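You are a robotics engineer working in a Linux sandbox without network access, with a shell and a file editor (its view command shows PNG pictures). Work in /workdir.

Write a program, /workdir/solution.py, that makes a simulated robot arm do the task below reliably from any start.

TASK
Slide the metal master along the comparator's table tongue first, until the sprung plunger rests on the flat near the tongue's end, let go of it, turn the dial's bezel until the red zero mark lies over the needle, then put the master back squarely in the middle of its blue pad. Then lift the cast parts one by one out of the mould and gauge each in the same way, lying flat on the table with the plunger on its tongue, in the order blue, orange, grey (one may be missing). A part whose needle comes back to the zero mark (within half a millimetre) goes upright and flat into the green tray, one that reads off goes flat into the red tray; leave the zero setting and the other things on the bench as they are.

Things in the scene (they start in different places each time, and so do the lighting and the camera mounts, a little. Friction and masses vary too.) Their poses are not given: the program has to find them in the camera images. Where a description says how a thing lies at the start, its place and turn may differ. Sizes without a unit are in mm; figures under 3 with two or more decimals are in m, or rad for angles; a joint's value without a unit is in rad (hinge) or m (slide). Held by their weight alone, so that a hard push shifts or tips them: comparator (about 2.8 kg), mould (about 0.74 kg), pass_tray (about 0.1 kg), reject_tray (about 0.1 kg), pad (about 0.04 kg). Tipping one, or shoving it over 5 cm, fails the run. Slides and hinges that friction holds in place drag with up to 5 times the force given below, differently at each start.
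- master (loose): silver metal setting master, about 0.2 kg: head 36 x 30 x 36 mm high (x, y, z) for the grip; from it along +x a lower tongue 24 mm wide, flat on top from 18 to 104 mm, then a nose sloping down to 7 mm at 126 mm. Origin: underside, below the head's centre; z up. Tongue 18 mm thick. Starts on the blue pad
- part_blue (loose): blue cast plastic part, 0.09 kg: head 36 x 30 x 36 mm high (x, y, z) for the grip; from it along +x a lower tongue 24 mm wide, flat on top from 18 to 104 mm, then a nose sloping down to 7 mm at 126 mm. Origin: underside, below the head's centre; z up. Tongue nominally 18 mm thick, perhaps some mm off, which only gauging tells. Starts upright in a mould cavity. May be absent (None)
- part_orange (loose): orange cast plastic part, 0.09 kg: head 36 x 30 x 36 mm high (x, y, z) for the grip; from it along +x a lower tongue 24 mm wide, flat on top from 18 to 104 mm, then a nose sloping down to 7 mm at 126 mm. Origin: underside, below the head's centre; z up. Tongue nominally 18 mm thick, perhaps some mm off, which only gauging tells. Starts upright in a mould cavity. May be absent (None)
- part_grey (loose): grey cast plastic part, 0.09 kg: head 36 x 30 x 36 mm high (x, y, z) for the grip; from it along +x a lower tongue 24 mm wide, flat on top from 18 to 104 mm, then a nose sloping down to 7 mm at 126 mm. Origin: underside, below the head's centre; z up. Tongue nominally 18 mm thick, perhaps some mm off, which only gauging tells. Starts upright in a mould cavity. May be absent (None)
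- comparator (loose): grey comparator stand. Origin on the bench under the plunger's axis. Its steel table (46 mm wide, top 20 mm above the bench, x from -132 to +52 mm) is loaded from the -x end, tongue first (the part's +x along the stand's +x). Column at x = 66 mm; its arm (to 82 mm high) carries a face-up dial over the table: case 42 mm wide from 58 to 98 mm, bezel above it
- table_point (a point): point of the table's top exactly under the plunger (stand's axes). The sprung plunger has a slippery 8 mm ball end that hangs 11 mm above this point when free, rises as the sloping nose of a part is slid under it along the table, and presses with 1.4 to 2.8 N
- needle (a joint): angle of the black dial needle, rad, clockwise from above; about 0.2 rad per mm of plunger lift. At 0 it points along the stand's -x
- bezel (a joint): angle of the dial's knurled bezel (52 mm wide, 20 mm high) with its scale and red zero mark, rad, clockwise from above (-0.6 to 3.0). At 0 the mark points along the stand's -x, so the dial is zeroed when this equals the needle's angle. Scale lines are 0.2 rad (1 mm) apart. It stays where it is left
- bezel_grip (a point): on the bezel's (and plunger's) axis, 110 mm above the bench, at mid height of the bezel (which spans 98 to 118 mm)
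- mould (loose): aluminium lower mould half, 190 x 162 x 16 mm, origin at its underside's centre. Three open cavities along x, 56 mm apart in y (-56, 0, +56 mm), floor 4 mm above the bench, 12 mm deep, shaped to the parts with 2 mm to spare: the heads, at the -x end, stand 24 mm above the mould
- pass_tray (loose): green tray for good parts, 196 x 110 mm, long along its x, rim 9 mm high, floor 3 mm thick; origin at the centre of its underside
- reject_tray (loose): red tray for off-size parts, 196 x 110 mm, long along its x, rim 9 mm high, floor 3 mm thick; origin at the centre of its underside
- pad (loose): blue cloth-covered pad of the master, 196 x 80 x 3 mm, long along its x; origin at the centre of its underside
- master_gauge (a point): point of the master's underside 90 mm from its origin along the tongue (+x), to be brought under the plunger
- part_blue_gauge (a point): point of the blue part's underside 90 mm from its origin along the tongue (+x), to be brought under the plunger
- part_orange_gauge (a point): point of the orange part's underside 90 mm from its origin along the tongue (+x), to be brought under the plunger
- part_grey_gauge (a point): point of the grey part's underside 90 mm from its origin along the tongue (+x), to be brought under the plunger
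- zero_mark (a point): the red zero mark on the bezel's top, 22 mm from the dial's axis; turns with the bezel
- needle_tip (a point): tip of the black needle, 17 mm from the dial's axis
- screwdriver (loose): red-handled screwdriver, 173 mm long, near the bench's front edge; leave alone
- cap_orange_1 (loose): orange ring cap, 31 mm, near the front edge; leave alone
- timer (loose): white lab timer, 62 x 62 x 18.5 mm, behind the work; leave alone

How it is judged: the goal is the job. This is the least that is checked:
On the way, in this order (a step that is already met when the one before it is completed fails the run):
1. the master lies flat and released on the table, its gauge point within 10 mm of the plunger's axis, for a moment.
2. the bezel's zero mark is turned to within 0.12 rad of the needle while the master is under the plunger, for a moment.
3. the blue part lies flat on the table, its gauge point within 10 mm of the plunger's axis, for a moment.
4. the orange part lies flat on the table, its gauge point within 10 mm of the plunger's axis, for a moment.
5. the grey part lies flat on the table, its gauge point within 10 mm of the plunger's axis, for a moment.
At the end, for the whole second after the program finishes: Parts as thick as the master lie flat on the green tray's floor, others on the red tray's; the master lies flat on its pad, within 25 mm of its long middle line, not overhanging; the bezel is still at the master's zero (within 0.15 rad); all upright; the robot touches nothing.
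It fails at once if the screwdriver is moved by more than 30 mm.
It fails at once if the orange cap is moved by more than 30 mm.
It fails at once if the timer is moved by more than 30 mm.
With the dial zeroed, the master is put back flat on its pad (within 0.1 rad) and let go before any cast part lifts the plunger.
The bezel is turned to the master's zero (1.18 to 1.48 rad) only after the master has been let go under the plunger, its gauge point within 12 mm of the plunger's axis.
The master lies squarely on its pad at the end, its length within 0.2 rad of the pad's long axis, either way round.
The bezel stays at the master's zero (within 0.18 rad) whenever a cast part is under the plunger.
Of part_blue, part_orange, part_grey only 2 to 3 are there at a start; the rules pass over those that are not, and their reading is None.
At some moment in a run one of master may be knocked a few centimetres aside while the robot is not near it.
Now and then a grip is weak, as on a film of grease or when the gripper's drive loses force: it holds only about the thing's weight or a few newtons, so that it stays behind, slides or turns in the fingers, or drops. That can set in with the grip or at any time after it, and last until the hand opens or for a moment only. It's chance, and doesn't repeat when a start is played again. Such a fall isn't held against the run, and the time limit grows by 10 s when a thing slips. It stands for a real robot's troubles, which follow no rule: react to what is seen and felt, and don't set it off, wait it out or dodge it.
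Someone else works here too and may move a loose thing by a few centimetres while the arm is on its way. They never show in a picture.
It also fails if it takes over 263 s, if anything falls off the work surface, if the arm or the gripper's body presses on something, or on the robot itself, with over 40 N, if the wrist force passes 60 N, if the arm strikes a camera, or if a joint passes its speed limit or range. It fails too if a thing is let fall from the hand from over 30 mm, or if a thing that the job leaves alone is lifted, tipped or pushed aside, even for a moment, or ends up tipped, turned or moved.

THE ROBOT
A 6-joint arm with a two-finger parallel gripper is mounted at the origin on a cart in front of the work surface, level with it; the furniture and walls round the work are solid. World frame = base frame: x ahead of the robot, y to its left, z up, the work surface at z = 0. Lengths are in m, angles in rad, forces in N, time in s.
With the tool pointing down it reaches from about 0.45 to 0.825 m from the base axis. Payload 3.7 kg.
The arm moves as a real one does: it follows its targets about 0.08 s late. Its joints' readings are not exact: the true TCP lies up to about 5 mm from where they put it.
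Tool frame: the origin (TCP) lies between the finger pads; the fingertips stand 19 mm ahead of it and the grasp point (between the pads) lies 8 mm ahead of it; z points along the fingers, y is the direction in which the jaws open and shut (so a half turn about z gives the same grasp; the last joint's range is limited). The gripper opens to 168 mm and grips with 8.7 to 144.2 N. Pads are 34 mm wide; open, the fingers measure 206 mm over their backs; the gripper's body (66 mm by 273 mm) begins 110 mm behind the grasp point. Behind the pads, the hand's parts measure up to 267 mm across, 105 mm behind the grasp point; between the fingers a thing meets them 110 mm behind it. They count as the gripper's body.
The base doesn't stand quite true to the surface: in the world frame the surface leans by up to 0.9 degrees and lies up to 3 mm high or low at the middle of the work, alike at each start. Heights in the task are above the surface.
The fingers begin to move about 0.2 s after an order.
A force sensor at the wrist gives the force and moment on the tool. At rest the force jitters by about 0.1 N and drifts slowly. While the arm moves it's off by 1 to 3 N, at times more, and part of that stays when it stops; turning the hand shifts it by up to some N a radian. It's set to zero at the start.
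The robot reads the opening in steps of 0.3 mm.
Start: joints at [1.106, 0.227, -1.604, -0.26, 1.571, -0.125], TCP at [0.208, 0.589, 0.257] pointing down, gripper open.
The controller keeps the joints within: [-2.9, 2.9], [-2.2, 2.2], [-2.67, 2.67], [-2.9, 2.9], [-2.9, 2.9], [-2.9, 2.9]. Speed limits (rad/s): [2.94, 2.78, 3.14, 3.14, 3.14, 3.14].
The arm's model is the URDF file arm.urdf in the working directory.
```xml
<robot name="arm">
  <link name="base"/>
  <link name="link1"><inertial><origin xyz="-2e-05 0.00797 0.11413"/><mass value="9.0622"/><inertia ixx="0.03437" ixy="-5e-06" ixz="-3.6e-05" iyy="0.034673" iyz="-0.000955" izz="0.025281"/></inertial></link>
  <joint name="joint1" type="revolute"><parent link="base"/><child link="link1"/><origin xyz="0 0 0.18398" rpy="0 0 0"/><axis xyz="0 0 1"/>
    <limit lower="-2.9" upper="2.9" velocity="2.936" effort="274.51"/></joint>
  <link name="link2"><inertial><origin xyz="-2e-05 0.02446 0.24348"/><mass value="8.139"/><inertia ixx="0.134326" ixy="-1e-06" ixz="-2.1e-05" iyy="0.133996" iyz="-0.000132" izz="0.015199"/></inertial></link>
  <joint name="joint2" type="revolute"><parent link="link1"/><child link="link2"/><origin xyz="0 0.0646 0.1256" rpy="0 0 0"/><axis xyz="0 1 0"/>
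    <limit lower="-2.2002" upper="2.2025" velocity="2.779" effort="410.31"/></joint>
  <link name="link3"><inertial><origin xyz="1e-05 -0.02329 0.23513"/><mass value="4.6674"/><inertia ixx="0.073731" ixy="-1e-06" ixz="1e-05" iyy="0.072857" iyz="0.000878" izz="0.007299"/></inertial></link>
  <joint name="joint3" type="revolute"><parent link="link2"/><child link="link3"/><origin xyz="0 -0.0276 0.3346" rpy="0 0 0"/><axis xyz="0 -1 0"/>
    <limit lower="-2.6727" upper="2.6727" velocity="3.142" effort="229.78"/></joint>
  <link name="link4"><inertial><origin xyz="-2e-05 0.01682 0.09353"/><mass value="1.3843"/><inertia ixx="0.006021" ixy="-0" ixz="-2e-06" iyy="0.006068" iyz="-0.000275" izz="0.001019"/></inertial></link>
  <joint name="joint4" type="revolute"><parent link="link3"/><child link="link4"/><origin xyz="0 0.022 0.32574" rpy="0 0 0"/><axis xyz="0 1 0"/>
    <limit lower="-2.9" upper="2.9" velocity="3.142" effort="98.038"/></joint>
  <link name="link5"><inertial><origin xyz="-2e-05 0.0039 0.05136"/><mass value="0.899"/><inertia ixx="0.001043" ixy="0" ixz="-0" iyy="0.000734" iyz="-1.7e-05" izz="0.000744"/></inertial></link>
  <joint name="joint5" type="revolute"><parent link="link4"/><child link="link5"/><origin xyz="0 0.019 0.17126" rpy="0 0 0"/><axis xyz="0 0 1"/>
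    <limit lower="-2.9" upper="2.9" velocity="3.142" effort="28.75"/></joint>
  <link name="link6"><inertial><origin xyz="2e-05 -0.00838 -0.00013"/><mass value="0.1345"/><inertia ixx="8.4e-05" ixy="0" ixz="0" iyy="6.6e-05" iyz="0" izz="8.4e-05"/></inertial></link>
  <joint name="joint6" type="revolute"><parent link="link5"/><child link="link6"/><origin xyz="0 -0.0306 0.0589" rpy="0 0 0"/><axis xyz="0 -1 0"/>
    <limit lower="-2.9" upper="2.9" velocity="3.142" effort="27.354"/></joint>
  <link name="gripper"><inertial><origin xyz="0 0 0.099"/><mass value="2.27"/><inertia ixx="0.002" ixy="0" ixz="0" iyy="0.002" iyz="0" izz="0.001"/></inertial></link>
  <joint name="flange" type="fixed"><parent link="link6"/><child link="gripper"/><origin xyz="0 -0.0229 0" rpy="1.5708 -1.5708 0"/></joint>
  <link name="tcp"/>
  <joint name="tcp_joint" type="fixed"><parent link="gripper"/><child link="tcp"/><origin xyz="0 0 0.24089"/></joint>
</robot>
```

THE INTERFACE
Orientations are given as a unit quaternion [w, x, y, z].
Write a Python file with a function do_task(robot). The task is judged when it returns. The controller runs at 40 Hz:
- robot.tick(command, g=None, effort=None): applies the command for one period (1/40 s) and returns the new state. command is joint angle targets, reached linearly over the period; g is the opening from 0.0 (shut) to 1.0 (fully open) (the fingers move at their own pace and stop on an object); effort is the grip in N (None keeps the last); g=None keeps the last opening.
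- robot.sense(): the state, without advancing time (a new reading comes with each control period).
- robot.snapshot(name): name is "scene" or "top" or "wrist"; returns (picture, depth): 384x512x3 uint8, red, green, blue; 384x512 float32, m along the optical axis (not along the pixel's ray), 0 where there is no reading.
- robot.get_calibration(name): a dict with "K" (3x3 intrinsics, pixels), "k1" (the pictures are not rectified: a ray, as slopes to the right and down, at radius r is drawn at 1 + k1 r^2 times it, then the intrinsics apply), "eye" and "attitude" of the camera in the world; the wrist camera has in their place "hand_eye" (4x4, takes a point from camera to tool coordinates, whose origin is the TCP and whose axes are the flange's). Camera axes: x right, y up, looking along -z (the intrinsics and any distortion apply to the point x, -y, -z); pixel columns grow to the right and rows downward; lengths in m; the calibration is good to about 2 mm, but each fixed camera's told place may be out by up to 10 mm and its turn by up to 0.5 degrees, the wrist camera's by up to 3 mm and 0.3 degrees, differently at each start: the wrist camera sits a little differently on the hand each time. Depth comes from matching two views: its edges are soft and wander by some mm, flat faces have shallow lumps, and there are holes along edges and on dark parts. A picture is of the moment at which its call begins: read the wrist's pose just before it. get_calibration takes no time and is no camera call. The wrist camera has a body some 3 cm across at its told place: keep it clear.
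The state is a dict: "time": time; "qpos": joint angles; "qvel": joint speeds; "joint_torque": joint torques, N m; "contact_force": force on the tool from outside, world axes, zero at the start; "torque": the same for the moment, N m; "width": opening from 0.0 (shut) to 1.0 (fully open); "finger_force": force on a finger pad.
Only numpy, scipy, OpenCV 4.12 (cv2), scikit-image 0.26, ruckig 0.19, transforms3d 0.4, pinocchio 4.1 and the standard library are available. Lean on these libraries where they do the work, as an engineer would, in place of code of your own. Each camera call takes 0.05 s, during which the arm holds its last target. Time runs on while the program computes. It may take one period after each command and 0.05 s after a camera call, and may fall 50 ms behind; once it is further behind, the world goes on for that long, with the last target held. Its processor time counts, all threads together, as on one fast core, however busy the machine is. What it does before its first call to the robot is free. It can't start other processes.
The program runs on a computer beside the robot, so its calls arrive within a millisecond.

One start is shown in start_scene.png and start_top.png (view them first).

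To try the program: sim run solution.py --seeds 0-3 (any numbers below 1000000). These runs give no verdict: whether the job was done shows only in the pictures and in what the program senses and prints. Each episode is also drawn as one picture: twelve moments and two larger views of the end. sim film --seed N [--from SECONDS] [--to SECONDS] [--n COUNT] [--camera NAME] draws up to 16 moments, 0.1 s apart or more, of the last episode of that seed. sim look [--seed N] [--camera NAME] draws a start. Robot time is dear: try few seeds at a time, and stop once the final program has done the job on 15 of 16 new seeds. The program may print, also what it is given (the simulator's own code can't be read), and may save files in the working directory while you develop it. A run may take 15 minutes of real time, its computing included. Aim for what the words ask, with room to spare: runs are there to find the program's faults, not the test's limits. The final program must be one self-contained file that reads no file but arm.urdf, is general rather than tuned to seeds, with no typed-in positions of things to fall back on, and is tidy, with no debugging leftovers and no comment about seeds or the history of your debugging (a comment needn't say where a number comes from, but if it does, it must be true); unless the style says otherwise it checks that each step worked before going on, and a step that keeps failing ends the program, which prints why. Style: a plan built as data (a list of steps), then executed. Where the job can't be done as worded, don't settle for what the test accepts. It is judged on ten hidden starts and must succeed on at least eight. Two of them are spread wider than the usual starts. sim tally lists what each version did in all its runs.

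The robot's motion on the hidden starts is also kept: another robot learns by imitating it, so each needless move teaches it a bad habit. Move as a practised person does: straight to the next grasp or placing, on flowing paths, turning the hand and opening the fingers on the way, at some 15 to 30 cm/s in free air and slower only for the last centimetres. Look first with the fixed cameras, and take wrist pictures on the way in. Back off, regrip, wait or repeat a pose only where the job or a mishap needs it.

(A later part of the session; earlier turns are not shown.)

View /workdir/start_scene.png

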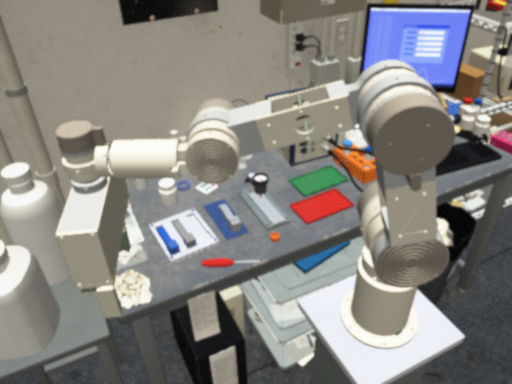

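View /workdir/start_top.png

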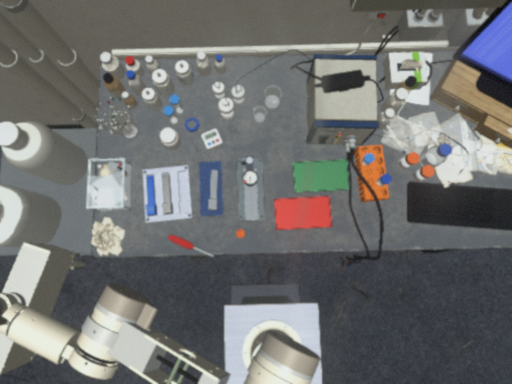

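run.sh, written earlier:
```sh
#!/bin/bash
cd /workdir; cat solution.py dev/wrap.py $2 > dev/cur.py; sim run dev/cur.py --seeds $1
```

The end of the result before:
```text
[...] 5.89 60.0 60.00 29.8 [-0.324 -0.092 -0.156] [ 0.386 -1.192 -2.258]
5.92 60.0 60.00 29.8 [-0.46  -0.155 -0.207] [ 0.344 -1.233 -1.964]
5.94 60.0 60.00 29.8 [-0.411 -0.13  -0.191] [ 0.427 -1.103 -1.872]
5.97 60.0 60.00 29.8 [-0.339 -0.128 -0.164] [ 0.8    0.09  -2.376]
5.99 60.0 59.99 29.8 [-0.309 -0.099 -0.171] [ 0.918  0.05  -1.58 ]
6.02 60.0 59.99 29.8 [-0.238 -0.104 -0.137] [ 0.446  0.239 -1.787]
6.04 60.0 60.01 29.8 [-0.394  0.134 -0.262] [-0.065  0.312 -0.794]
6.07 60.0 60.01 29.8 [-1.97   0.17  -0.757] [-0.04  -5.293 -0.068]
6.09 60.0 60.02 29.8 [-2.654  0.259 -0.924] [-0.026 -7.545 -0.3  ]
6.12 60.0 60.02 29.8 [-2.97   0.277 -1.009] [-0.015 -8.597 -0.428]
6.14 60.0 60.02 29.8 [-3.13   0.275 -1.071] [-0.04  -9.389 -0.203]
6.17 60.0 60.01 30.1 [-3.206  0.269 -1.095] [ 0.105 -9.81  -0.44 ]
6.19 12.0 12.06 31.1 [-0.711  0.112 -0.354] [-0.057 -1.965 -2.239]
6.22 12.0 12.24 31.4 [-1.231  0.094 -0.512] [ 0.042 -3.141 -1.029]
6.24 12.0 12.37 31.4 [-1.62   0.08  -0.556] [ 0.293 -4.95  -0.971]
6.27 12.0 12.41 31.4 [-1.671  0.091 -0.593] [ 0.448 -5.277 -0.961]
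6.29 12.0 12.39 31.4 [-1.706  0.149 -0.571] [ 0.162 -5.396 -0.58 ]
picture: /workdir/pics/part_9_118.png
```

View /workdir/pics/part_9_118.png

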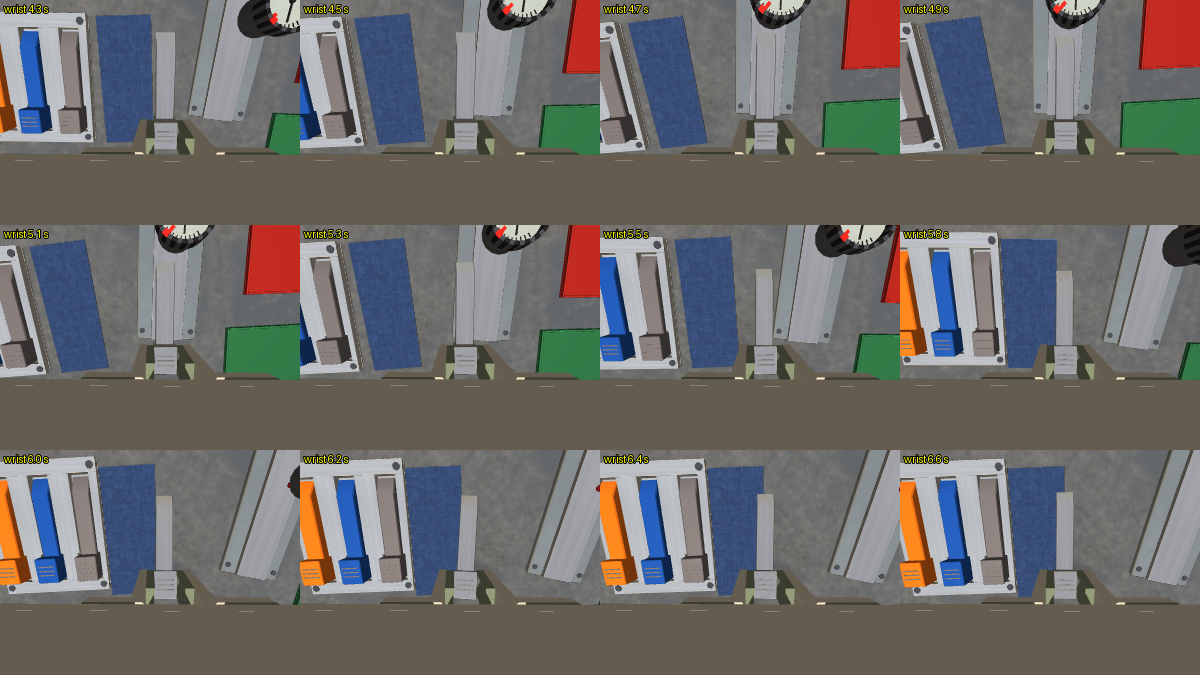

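```bash
cd /workdir && cat > dev/e.py <<'E'
from ed import Ed
with Ed() as rep:
    rep("BUMP_FORCE, TOUCH_FORCE, GIVE_FORCE, LANDED_FORCE = 20.0, 10.0, 3.0, 1.5","BUMP_FORCE, TOUCH_FORCE, SNAG_FORCE, GIVE_FORCE, LANDED_FORCE = 20.0, 10.0, 4.5, 3.0, 1.5")
    rep('''def plan_route(start''','''def sweep(paths, points):
    """The x and y of points fixed to the hand, at each of an array of its pose vectors."""
    x, y, _, yaw = np.moveaxis(paths[..., :4, None], -2, 0).astype(np.float32)
    along, aside, _ = points.T.astype(np.float32)
    return x + np.cos(yaw) * along - np.sin(yaw) * aside, y + np.sin(yaw) * along + np.cos(yaw) * aside


def plan_route(start''')
    rep.between("    x, y, _, yaw = np.moveaxis(paths[..., :4, None], 2, 0)","    need = np.max(needs",'''
    needs = []
    for points, heights in loads:
        points = apply(frame(0, 0, 0, 0, *goal[4:]), points)
        swept_x, swept_y = sweep(paths, points)
        needs.append((heights.at(swept_x, swept_y) - np.float32(points[:, 2])).max(axis=2) + HEADROOM)
''')
    rep("    radii = np.hypot(x, y)[..., 0]\n","    radii = norm(paths[..., :2], axis=2)\n")
    rep.between("    def look(self):","        pose, _, agreement = locate_part(view, hand @",'''    def photograph(self):
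        scene, hand = self.scene, hand_pose(np.array(self.robot.sense()["qpos"]))
        view = View(*self.robot.snapshot("wrist"), self.wrist_lens, hand @ FLIP @ self.hand_eye)
        view.find_bench(scene.bench, (8 if scene.registered else 15) * MM)
        if scene.registered:
            scene.bench = view.bench
        else:
            scene.register(view)
        return view

    def look(self):
        """Take a wrist picture, and check in it that a held part has not slipped."""
        view = self.photograph()
        if self.held:
            self.check_hold(view)
        return view

    def check_hold(self, view):
        hand = view.pose @ inv(FLIP @ self.hand_eye)
''')
    rep.between("    def recover(self):","                if not arm.firm:",'''    def recover(self):
        """After a mishap: stop, see what has shifted, and put down a part that has slipped.

        A weak grip is renewed if the part can be let go on the spot; otherwise it will do, as long
        as the part stays in place.
        """
        arm = self.arm
        arm.brake()
        if not self.scene:
            return
        view = self.photograph()
        for fixture in FACES:
            self.scene.track(view, fixture)
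        if self.held and (arm.firm or not self.grounded()):
            with suppress(Mishap):
                self.check_hold(view)
''')
    rep('''                arm.glide(frame(z=max(arm.goal[2] - target[2, 3], 0)) @ target, BRISK)
''','''                arm.feel(SNAG_FORCE)
                arm.glide(frame(z=max(arm.goal[2] - target[2, 3], 0)) @ target, BRISK)
''')
    rep.between("    def resting_places","    # Steps",'''    def resting_places(self, ground):
        """Pose vectors of the hand that lay the held part down: where it was picked, on the
        comparator's table, or on level ground, facing as now or along a fixture."""
        scene = self.scene
        local = inv(scene.bench) @ self.arm.aim @ self.in_hand
        places = [to_vector(self.picked_at), to_vector(self.holding(self.short_of_plunger(26 * MM)))]
        shifts = grid(0.15, 6 * MM).reshape(-1, 2)
        for turn in [0] + [wrap(2 * (yaw_of(scene.poses[name]) - yaw_of(local))) / 2 for name in FACES]:
            turned = frame(*local[:2, 3], 0, yaw_of(local) + turn)
            x, y = (apply(turned, slab(-18, 126, 15, 0, 10))[:, :2] + shifts[:, None]).T
            under = ground.at(x, y)
            flat = (np.ptp(under, axis=0) < 4.5 * MM) & (under.max(axis=0) < 22 * MM)
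            flat &= x.min(axis=0) > scene.front_edge + 15 * MM
            offsets = np.c_[shifts, np.median(under, axis=0)][flat] @ scene.bench[:3, :3].T
            places.append(to_vector(self.holding(scene.bench @ turned)) + np.pad(offsets, ((0, 0), (0, 3))))
        return np.vstack(places)

    def clear_ground(self):
        """The nearest resting place that the hand can reach by going across and then down.

        A slipped part's nose may be dragging, so ways that lead it against an edge come last.
        """
        arm, scene = self.arm, self.scene
        dial, obstacles = scene.dial(), Obstacles(scene, without=self.held)
        mould = scene.solid("mould") + (0, 0, 0.1)      # never level: its cavities would tip the part
        ground = HeightMap((apply(inv(scene.bench), np.vstack([obstacles.things, scene.clutter, mould])), 6 * MM))
        places = self.resting_places(ground)
        across = (places - arm.goal) * (1, 1, 0, 1, 1, 1)
        ways = arm.goal + across[:, None] * np.linspace(0, 1, 13)[:, None]
        track = ground.at(*sweep(ways, apply(self.in_hand, slab(86, 126, 12, 0, 20)))).max(axis=2)
        climbs = (track - np.minimum.accumulate(track, axis=1)).max(axis=1) > 2 * MM

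        def room(vector):
            hand = frame(*vector)
            past_dial = clearance(hand @ self.in_hand, PART_BOXES, dial) + 6 * MM
            return min(past_dial, obstacles.room(hand, self.grip.span + RELEASE))

        least = min(room(arm.goal), AMPLE_ROOM) - MM
        for index in np.argsort(norm(across[:, :2], axis=1) + 0.08 * np.abs(across[:, 3]) + 0.15 * climbs):
            if reachable(frame(*places[index])) and room(places[index]) > AMPLE_ROOM * (index > 0):
                if all(room(vector) > least for vector in ways[index]):
                    return frame(*places[index])
        raise Mishap(f"there is nowhere to put the {self.held} part down")

''')
    rep(" > AMPLE_ROOM * (index > 0):"," > MM:")
E
python dev/e.py; awk 'length>120' solution.py
sed -i 's/def K(s,v,h):/def K(s,v):\n        h=v.pose@inv(FLIP@s.hand_eye)/; s/try:hold(s,v,h)/try:hold(s,v)/' dev/wrap.py; sed -i 's/def _chk(s,v,h)/def _chk(s,v)/; s/_ch(s,v,h)/_ch(s,v)/' dev/weak.py
cat > dev/tb.py <<'E'
from ld import *
import re
# offline: where would a slip at each logged carrying moment be put down?
out=[];fail=0;T=[]
for k in [re.match(r'data/r_(\d+_\d+).pkl',f).group(1) for f in sorted(glob.glob('data/r_*.pkl')) if '_p' not in f]:
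    d=load(k);dd=dict(state=d['pics'][0][1],wrist=d['pics'][0][2],top=d['pics'][1][2],wrist_cal=d['cal']['wrist'],top_cal=d['cal']['top'])
    j=Job(Fake(dd));j.survey(None);sc=j.scene
    n,s,p,_=d['pics'][2];sc.register(View(*p,j.wrist_lens,hand_pose(s['qpos'])@FLIP@j.hand_eye).find_bench(sc.bench,.015))
    was=False;row=[]
    for i,(q,g,e,s) in enumerate(d['log']):
        on=g==0 and s['finger_force']>5 and 27<s['width']*168<38
        P=[x for x in d['pics'] if x[1]['time']>s['time']]
        if not P:break
        if on and not was:
            sc.poses=dict(P[0][3]);h=hand_pose(q);j.held=min((n for n in PARTS if n in sc.poses),key=lambda n:norm(sc.poses[n][:2,3]-h[:2,3]))
            j.in_hand=inv(h)@sc.poses[j.held];j.picked_at=h;j.grip=Grip(0 if s['width']*168<33 else 1.57,.016)
        was=on
        if on and i%8==0 and norm(j.in_hand[:2,3])<.02:
            j.arm.goal=to_vector(hand_pose(q))
            if j.grounded():continue
            t=time.process_time()
            try:r=j.clear_ground();row.append(round(norm(r[:2,3]-j.arm.goal[:2])*1e3))
            except Mishap:row.append(-1)
            T.append(time.process_time()-t)
    print(k,row);out+=row
print(np.percentile(out,[0,25,50,75,90,100]),np.percentile(T,[50,90,100]))
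E
python -W ignore dev/tb.py
```

```text
3065_836 [0, 0, 18, 30, 30, 48, 10, 6, 6, 36, 0, 0, 0, 0, 0, 0, 0, 0, 0, 24, 67, 69, 145]
3069_844 [0, 36, 12, 6, 3, 21, 41, 56, 61, 9, 36, 0, 0, 0, 0, 0, 36, 32, 78, 114, 13, 7, 2, 16, 11, 27]
3083_949 [0, 12, 30, 11, 6, 5, 4, 5, 5, 7, 16, 34, 36, 24, 0, 0, 0, 0, 0, 37, 90, 108, 127, 123, 135, 40, 11, 5, 1, 8, 89, 72, 66, 60, 46, 65, 32, 12, 6, 6, 37, 85, 106, 96, 150, 131, 37, 17, 12, 6, 4, 8, 81, 67, 48, 32, 14, 9, 8, 6, 6, 6, 6, 6, 37, 85, 96, 110, 140, 35, 10, 6, 3, 2, 3, 5, 2, 5, 90, 85, 76, 82, 87, 94, 86, 40, 13, -1, -1, -1, -1, 0, 0, 0, 0]
3109_778 [0, 17, 24, 68, 196, 123, 123, 140, 78, 84]
3131_902 [0, 6, 60, 16, 8, 12, 78, 48, 12, 0, 0, 24, 66, 8, 6, 12, 91, 40, 61, 74, 11, 20, 114, 24, 18, 6, 0, 0, 0, 0, 0, 0, 0, 0, 0, 0, 0, 0, 12, 41, 14, 47, 29, 30, 138, 61, 68, 56, 92, 6, 1, 6, 49, 0, 38, 42, 21, 14, 13, 13, 24, 59, 69, 62, 40, 14, 17, 55, 106, 57, 65, 119, 66, 102, 8, 5, 8, 54, 18, 6, 80, 63, 61, 44, 19, 6, 0, 0, 0, 0, 0, 0, 0, 17, 47, 56, 49, 28, 39, 39, 121, 73, 88, 55, 13, 6, 11, 15, 43, 27, 45, 90, 35, 14, 9, 0, 0, 0, 6, 6, 6, 0, 0, 0, 0, 6, 6, 6, 8, 9, 8, 0, 0, 0, 0]
3145_730 [0, 0, 32, 13, 6, 5, 48, 0, 0, 0, 0, 0, 30, 56, 19, 24, 17, 6, 48, 8, 5, 6, 84, 98, 54, 51, 22, 12, 12, 6, 34, 0, 24, 12, 6, 48, 8, 4, 7, 89, 33, 61, 42, 31, 14, 14, 14, 14, 14, 14, 14, 14, 14, 14, 14, 14, 14, 14, 14, 14, 14, 14, 14, 14, 14, 14, 14, 14, 14, 14, 14, 14, 14, 14, 14, 14, 9, 14, 14, 14, 14]
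3216_1032 [0, 0, 30, 16, 10, 18, 32, 13, 0, 0, 0, 0, 0, 0, 0, 0, 12, 43, 12, 11, 64, 30, 39, 56, 75, 86, 13, 13, 24, 0, 0, 0, 0, 0, 0, 0, 0, 19, 60, 103, 114, 108, 84, 53, 23, 16, 54, 104, 98, 42, 6, 40, 8, 4, 7, 49, 22, 68, 72, 68, 42, 13, 6, 6, 6, 6, 6, 6, 6, 6, 20, 61, 78, 30, 13, 19, 18, 19, 59, 90, 48, 36, 30, 12, 0, 0, 0, 0, 0, 0, 0, 0, 0, 0, 22, 42, 13, 6, 1, 14, 9, 31, 43, 6, 6, 0, 12, 6, 0, 0, 0, 0, 0, 0, 0, 0, 0, 24, 102, 54, 36, 19, 6, 6, 6, 6, 22, 80, 24, 25, 18, 7, 6, 18, 30, 12, 6, 6, 6, 6, 6, 6, 6, 34, 12, 5, 1, 11, 54, 22, 44, 48, 27, 13, 6, 1, 0, 0, 0, 0, 0, 0, 0, 0, 0, 24, 78, 55, 24, 9, 12, 12, 12, 0, 0, 0, 0, 0]
3261_814 [0, 18, 70, 16, 10, 18, 72, 66, 6, 0, 0, 12, 68, 18, 42, 36, 36, 10, 24, 41, 49, 11, 15, 86, 6, 0, 0, 0, 0, 0, 0, 0, 0]
3325_719 [0, 0, 42]
[ -1.    2.   13.   40.   77.4 196. ] [0.076 0.089 0.459]
```

```bash
cd /workdir && cat > dev/e.py <<'E'
from ed import Ed
with Ed() as rep:
    rep('''        raise Mishap(f"there is nowhere to put the {self.held} part down")
''','''        return frame(z=-(inv(scene.bench) @ arm.aim @ self.in_hand)[2, 3]) @ arm.aim
''')
    rep('''The nearest resting place that the hand can reach by going across and then down.
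''','''The nearest resting place that the hand can reach by going across and then down, or
        failing that whatever lies straight below.
''')
E
python dev/e.py; dev/run.sh 118,101,2 dev/weak.py | grep -v "hold \[\|grip gave"
```

```text
seed 118: stopped at 66.53 s: the force at the wrist passed 60 N (66.53 s, 0.57 s of it while the program computed)
  peaks (forces smoothed over 0.04 s; joint_speed as a share of its limit): {'wrist_N': 62.01, 'joint_speed': 0.52}; upsets: ['comparator was moved 15 mm at 2.3 s', 'master knocked at 53.3 s']
  printed:
      4.44   INJECT master [0.454 0.122 0.075]
     12.82 dial zeroed at 1.32 rad, needle at 1.32 rad
     16.52   INJECT master [0.447 0.195 0.063]
     23.57   INJECT blue [0.448 0.299 0.097]
     30.79 blue reads -0.09 mm: green tray
     34.64   INJECT blue [ 0.455 -0.03   0.065]
     43.84   INJECT orange [0.446 0.258 0.098]
     50.83 orange reads +3.89 mm: red tray
     52.45   INJECT orange [0.448 0.06  0.082]
     58.35   grip orange [1.571 0.026 0.    0.048]
seed 101: ran (93.39 s, 1.07 s of it while the program computed)
  peaks (forces smoothed over 0.04 s; joint_speed as a share of its limit): {'wrist_N': 21.96, 'joint_speed': 0.53}; upsets: ['master knocked at 39.8 s']
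  printed:
      5.08   INJECT master [0.432 0.013 0.074]
     16.51 dial zeroed at 1.33 rad, needle at 1.32 rad
     20.43   INJECT master [0.507 0.091 0.062]
     27.44   INJECT blue [0.43  0.24  0.094]
     34.54 blue reads -0.11 mm: green tray
     34.54   grip blue [1.571 0.022 0.    0.048]
     38.97   INJECT blue [ 0.467 -0.053  0.08 ]
     41.72   grip blue [1.571 0.022 0.    0.048]
     49.04   INJECT orange [0.417 0.331 0.099]
     52.87   grip orange [0.    0.022 0.    0.035]
     56.99 orange reads +3.90 mm: red tray
     58.64   INJECT orange [ 0.441 -0.021  0.085]
     68.89   INJECT grey [0.43  0.089 0.099]
     74.14 grey reads -0.11 mm: green tray
     74.14   grip grey [1.571 0.022 0.    0.048]
     78.58   INJECT grey [ 0.437 -0.012  0.103]
     82.38   grip grey [1.571 0.022 0.    0.048]
     86.51 the master has been knocked aside
     91.96 done
    log 3083_949
    {'master': 18.1, 'blue': 15.1, 'orange': 21.9, 'grey': 18.0}
    hold min agree 0.86 max dev [1.3 0.7 2.1 0.  0.  6.5]
seed 2: ran (92.07 s, 0.65 s of it while the program computed)
  peaks (forces smoothed over 0.04 s; joint_speed as a share of its limit): {'wrist_N': 22.7, 'joint_speed': 0.55}; upsets: ['comparator was moved 19 mm at 2.9 s', 'master knocked at 44.2 s']
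  printed:
      0.00   grip master [-1.571  0.022  0.     0.048]
      4.98   INJECT master [0.561 0.115 0.086]
     19.14 dial zeroed at 1.32 rad, needle at 1.33 rad
     23.82   INJECT master [ 0.56  -0.034  0.06 ]
     30.64   INJECT blue [0.488 0.252 0.098]
     37.58 blue reads -0.06 mm: green tray
     39.21   INJECT blue [ 0.495 -0.046  0.079]
     49.82   INJECT orange [0.489 0.158 0.096]
     53.70 gauge orange: orange is not where it should be
     59.70 gauge orange: orange is nowhere to be seen lying upright
     65.88 gauge orange: orange is nowhere to be seen lying upright
     72.05 gauge orange: orange is nowhere to be seen lying upright
     78.22 gauge orange: orange is nowhere to be seen lying upright
     84.40 gauge orange: orange is nowhere to be seen lying upright
     90.58 gauge orange: orange is nowhere to be seen lying upright
     90.58 stopping: gauge orange failed 8 times
    log 3189_790
    {'master': 18.0, 'blue': 17.9, 'orange': 21.4, 'grey': 18.0}
    hold min agree 0.86 max dev [ 0.5  0.4  1.6  0.   0.  10. ]
seed 2 drawn, picture: /workdir/pics/film_97_2.png
seed 101 drawn, picture: /workdir/pics/film_97_101.png
seed 118 drawn, picture: /workdir/pics/film_97_118.png
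3 run
```

```bash
cd /workdir && sim film --seed 118 --from 62.5 --to 66.5 --n 16 --camera wrist; python dev/lg.py 3189_790 49.6 56 5 | cut -c1-120; python dev/pics.py 3189_790:49:58
```

View /workdir/pics/part_10_118.png

View /workdir/o.png

```text
picture: /workdir/pics/part_10_118.png
49.64 [487.5 181.5  96.4] -0.02 [ 3.2 -9.7] [0.7 9.1 2.1] F [ 0.1 -6.1 -1.4] w 29.8/0.0 f 60.0
49.77 [488.4 149.   94.9] -0.03 [ 3.  -9.7] [ 0.4 21.1  2.7] F [-0.2  3.4 -0.7] w 29.8/0.0 f 60.0
49.89 [489.2 119.5  92.5] -0.04 [ 2.8 -9.7] [-0.1 18.5  2.6] F [ 0.4 -1.5 -1.4] w 29.8/0.0 f 60.0
50.02 [489.6 103.9  91.1] -0.05 [ 2.6 -9.8] [0.7 7.3 2.2] F [-0.1 -3.4 -1. ] w 29.8/0.0 f 60.0
50.35 [489.9  99.2  90.7] -0.05 [ 2.6 -9.8] [0.2 1.7 0.8] F [-0.2  0.4 -0.5] w 29.8/0.0 f 60.0
50.48 [492.3  96.5  90.6] -0.05 [ 2.5 -9.8] [-2.3  3.3  0.1] F [-0.8  0.6 -1.2] w 29.8/0.0 f 60.0
50.60 [498.1  91.8  90.6] -0.05 [  2.4 -10. ] [-4.4  4.1  0. ] F [-0.4  0.4 -0.7] w 29.8/0.0 f 60.0
50.73 [505.4  86.1  90.6] -0.05 [  2.1 -10.2] [-4.4  3.8  0.1] F [-0.1 -0.4 -0.9] w 29.8/0.0 f 60.0
50.85 [510.9  81.9  90.6] -0.05 [  2.  -10.4] [-2.9  2.1 -0.4] F [ 0.6 -0.  -1.1] w 29.8/0.0 f 60.0
50.98 [513.   80.2  90.5] -0.05 [  1.9 -10.5] [-1.   0.4 -0.7] F [ 0.4 -0.9 -1. ] w 29.8/0.0 f 12.0
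51.10 [513.4  79.9  89.8] -0.05 [  1.9 -10.5] [-0.3  0.2  0.3] F [-0.   0.1 -0.5] w 29.8/0.0 f 12.0
51.23 [513.5  79.8  87.3] -0.05 [  1.9 -10.5] [0.2 0.2 2.4] F [-0.5  0.1 -0.7] w 29.8/0.0 f 12.0
51.35 [513.6  79.8  82.6] -0.05 [  1.9 -10.5] [1.1 0.1 4.4] F [ 0.4 -0.1 -0.1] w 29.8/0.0 f 12.0
51.48 [513.6  79.8  76.7] -0.05 [  1.9 -10.5] [0.3 0.1 3.9] F [-0.4 -0.2 -0.5] w 29.8/0.0 f 12.0
51.60 [514.   79.5  77.3] -0.05 [  0.9 -11.4] [ 1.  -0.5 -1.7] F [-3.1 -5.2 25.7] w 30.7/0.0 f 12.3
51.73 [513.7  79.2  78.7] -0.05 [  0.9 -11.4] [-0.1 -0.3 -2.6] F [-0.8  0.2 -0.7] w 30.7/0.0 f 11.8
51.85 [513.5  79.1  79.6] -0.05 [  0.9 -11.4] [ 0.1  0.  -1. ] F [-0.   0.2 -0.9] w 30.7/0.0 f 11.8
51.98 [513.4  79.   79.8] -0.05 [  0.9 -11.4] [ 0.2 -0.  -0.1] F [-0.2  0.1 -0.6] w 30.7/0.0 f 11.8
52.10 [513.4  79.   79.8] -0.05 [  0.9 -11.4] [-0.  -0.  -0.2] F [ 0.1 -0.1 -0.8] w 30.7/0.0 f 11.8
52.23 [513.4  79.   79.3] -0.05 [  0.9 -11.4] [-0.2 -0.   0.1] F [-0.1  0.  -0.8] w 30.7/37.7 f 11.8
52.35 [513.4  79.   78.7] -0.05 [  0.9 -11.4] [-0.1 -0.   0.7] F [-0.2 -0.   0. ] w 32.0/37.7 f 0.0
52.52 [513.4  79.   79.1] -0.05 [  0.9 -11.4] [ 0.  -0.  -0.2] F [ 0.1 -0.2 -0.2] w 37.7/37.7 f 0.2
52.65 [513.4  79.   82.7] -0.05 [  0.9 -11.4] [-0.7 -0.  -3.9] F [ 0.2 -0.5 -0.5] w 37.7/37.7 f 0.3
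52.77 [513.4  79.   92.4] -0.05 [  0.9 -11.4] [-2.1 -0.1 -9.2] F [-1.3 -0.1 -1.9] w 37.7/37.7 f 0.2
52.90 [513.6  78.9 105.6] -0.05 [ 4.2 -8.5] [-1.2  0.2 -9.3] F [-0.2 -0.  -0.2] w 37.7/42.0 f 0.0
53.02 [514.7  77.9 116.5] -0.06 [24.6  9.9] [-1.2  1.4 -5.6] F [-0.2  0.1  0. ] w 37.7/42.0 f 0.0
53.15 [517.   75.9 120.6] -0.08 [69.8 50.4] [-1.3  2.9  0.5] F [-0.9  1.2  1.4] w 41.5/42.0 f 0.0
53.27 [520.   73.3 119.7] -0.11 [126.4 101.3] [-0.8  2.7  4.4] F [-0.6  0.1  0.9] w 41.8/42.0 f 0.0
53.45 [522.4  71.2 117.8] -0.14 [172.8 142.9] [ 0.6 -1.2  2.2] F [ 1.2 -2.2  0. ] w 41.8/42.0 f 0.0
53.58 [523.6  70.2 116.8] -0.15 [194.9 162.7] [-0.5  0.1  1.4] F [-0.2  0.2 -0.3] w 41.8/42.0 f 0.0
53.70 [523.9  69.9 116.6] -0.15 [200.5 167.8] [ 0.4 -0.7  0.9] F [ 0.3 -0.8  0.1] w 41.8/42.0 f 0.0
53.88 [523.9  69.9 116.5] -0.15 [201.7 168.9] [-0.2 -0.   0.4] F [-0.1  0.1 -0.1] w 41.8/42.0 f 0.0
54.00 [524.   69.9 116.5] -0.15 [202.  169.1] [0.  0.2 0.5] F [-0.1 -0.2  0.2] w 41.8/42.0 f 0.0
54.23 [522.8  69.7 117.8] -0.14 [196.3 164.3] [ 1.   0.3 -1. ] F [ 0.3 -0.1 -0. ] w 41.8/100.0 f 0.0
54.35 [518.3  69.2 122.8] -0.11 [173.  144.9] [ 3.1 -0.4 -4.9] F [ 0.6 -1.1 -1.2] w 45.3/100.0 f 0.0
54.48 [509.8  68.3 132.2] -0.05 [129.2 108.2] [ 5.1 -0.2 -7.8] F [ 0.9 -0.5 -1.2] w 62.8/100.0 f 0.0
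54.60 [499.5  67.1 143.5] 0.03 [76.8 64.3] [ 6.2  0.6 -7.4] F [-0.1  0.3 -0.4] w 82.1/100.0 f 0.0
54.73 [490.9  66.2 153. ] 0.09 [32.6 27.3] [ 5.1  1.3 -4.5] F [-0.9  0.6  0.4] w 97.6/100.0 f 0.0
54.85 [486.3  65.6 158.1] 0.12 [8.9 7.5] [ 2.6  1.5 -0.3] F [-1.6  0.4  1. ] w 99.8/100.0 f 0.0
55.02 [484.8  66.2 159.6] 0.13 [1.9 1.6] [0.9 0.  1.2] F [-0.1  0.1  0.1] w 99.8/100.0 f 0.0
55.15 [483.9  71.  159.9] 0.13 [0.4 0.4] [ 0.7 -4.2 -0.5] F [-0.9 -1.5 -0. ] w 99.8/100.0 f 0.0
55.27 [482.1  84.  160. ] 0.13 [0.1 0.1] [ 1.2 -9.7 -1. ] F [-0.  -1.6  0. ] w 99.8/100.0 f 0.0
55.40 [479.4 104.1 160. ] 0.13 [0. 0.] [  1.3 -13.3  -0.9] F [ 0.1 -1.4 -0.3] w 99.8/100.0 f 0.0
55.52 [476.3 126.9 160. ] 0.13 [0. 0.] [  1.  -13.5  -0.6] F [ 0.5 -0.2 -0.5] w 99.8/100.0 f 0.0
55.65 [473.6 146.6 160. ] 0.13 [0. 0.] [  0.5 -10.4  -0.6] F [-0.9  0.6 -0.9] w 99.8/100.0 f 0.0
55.77 [472.  158.7 160. ] 0.13 [0. 0.] [-0.4 -4.8 -0.9] F [-0.4  1.6 -0.1] w 99.8/100.0 f 0.0
55.95 [471.4 163.1 160. ] 0.13 [0. 0.] [-0.6  0.2 -0.6] F [-0.5  1.2  0.2] w 99.8/100.0 f 0.0
```

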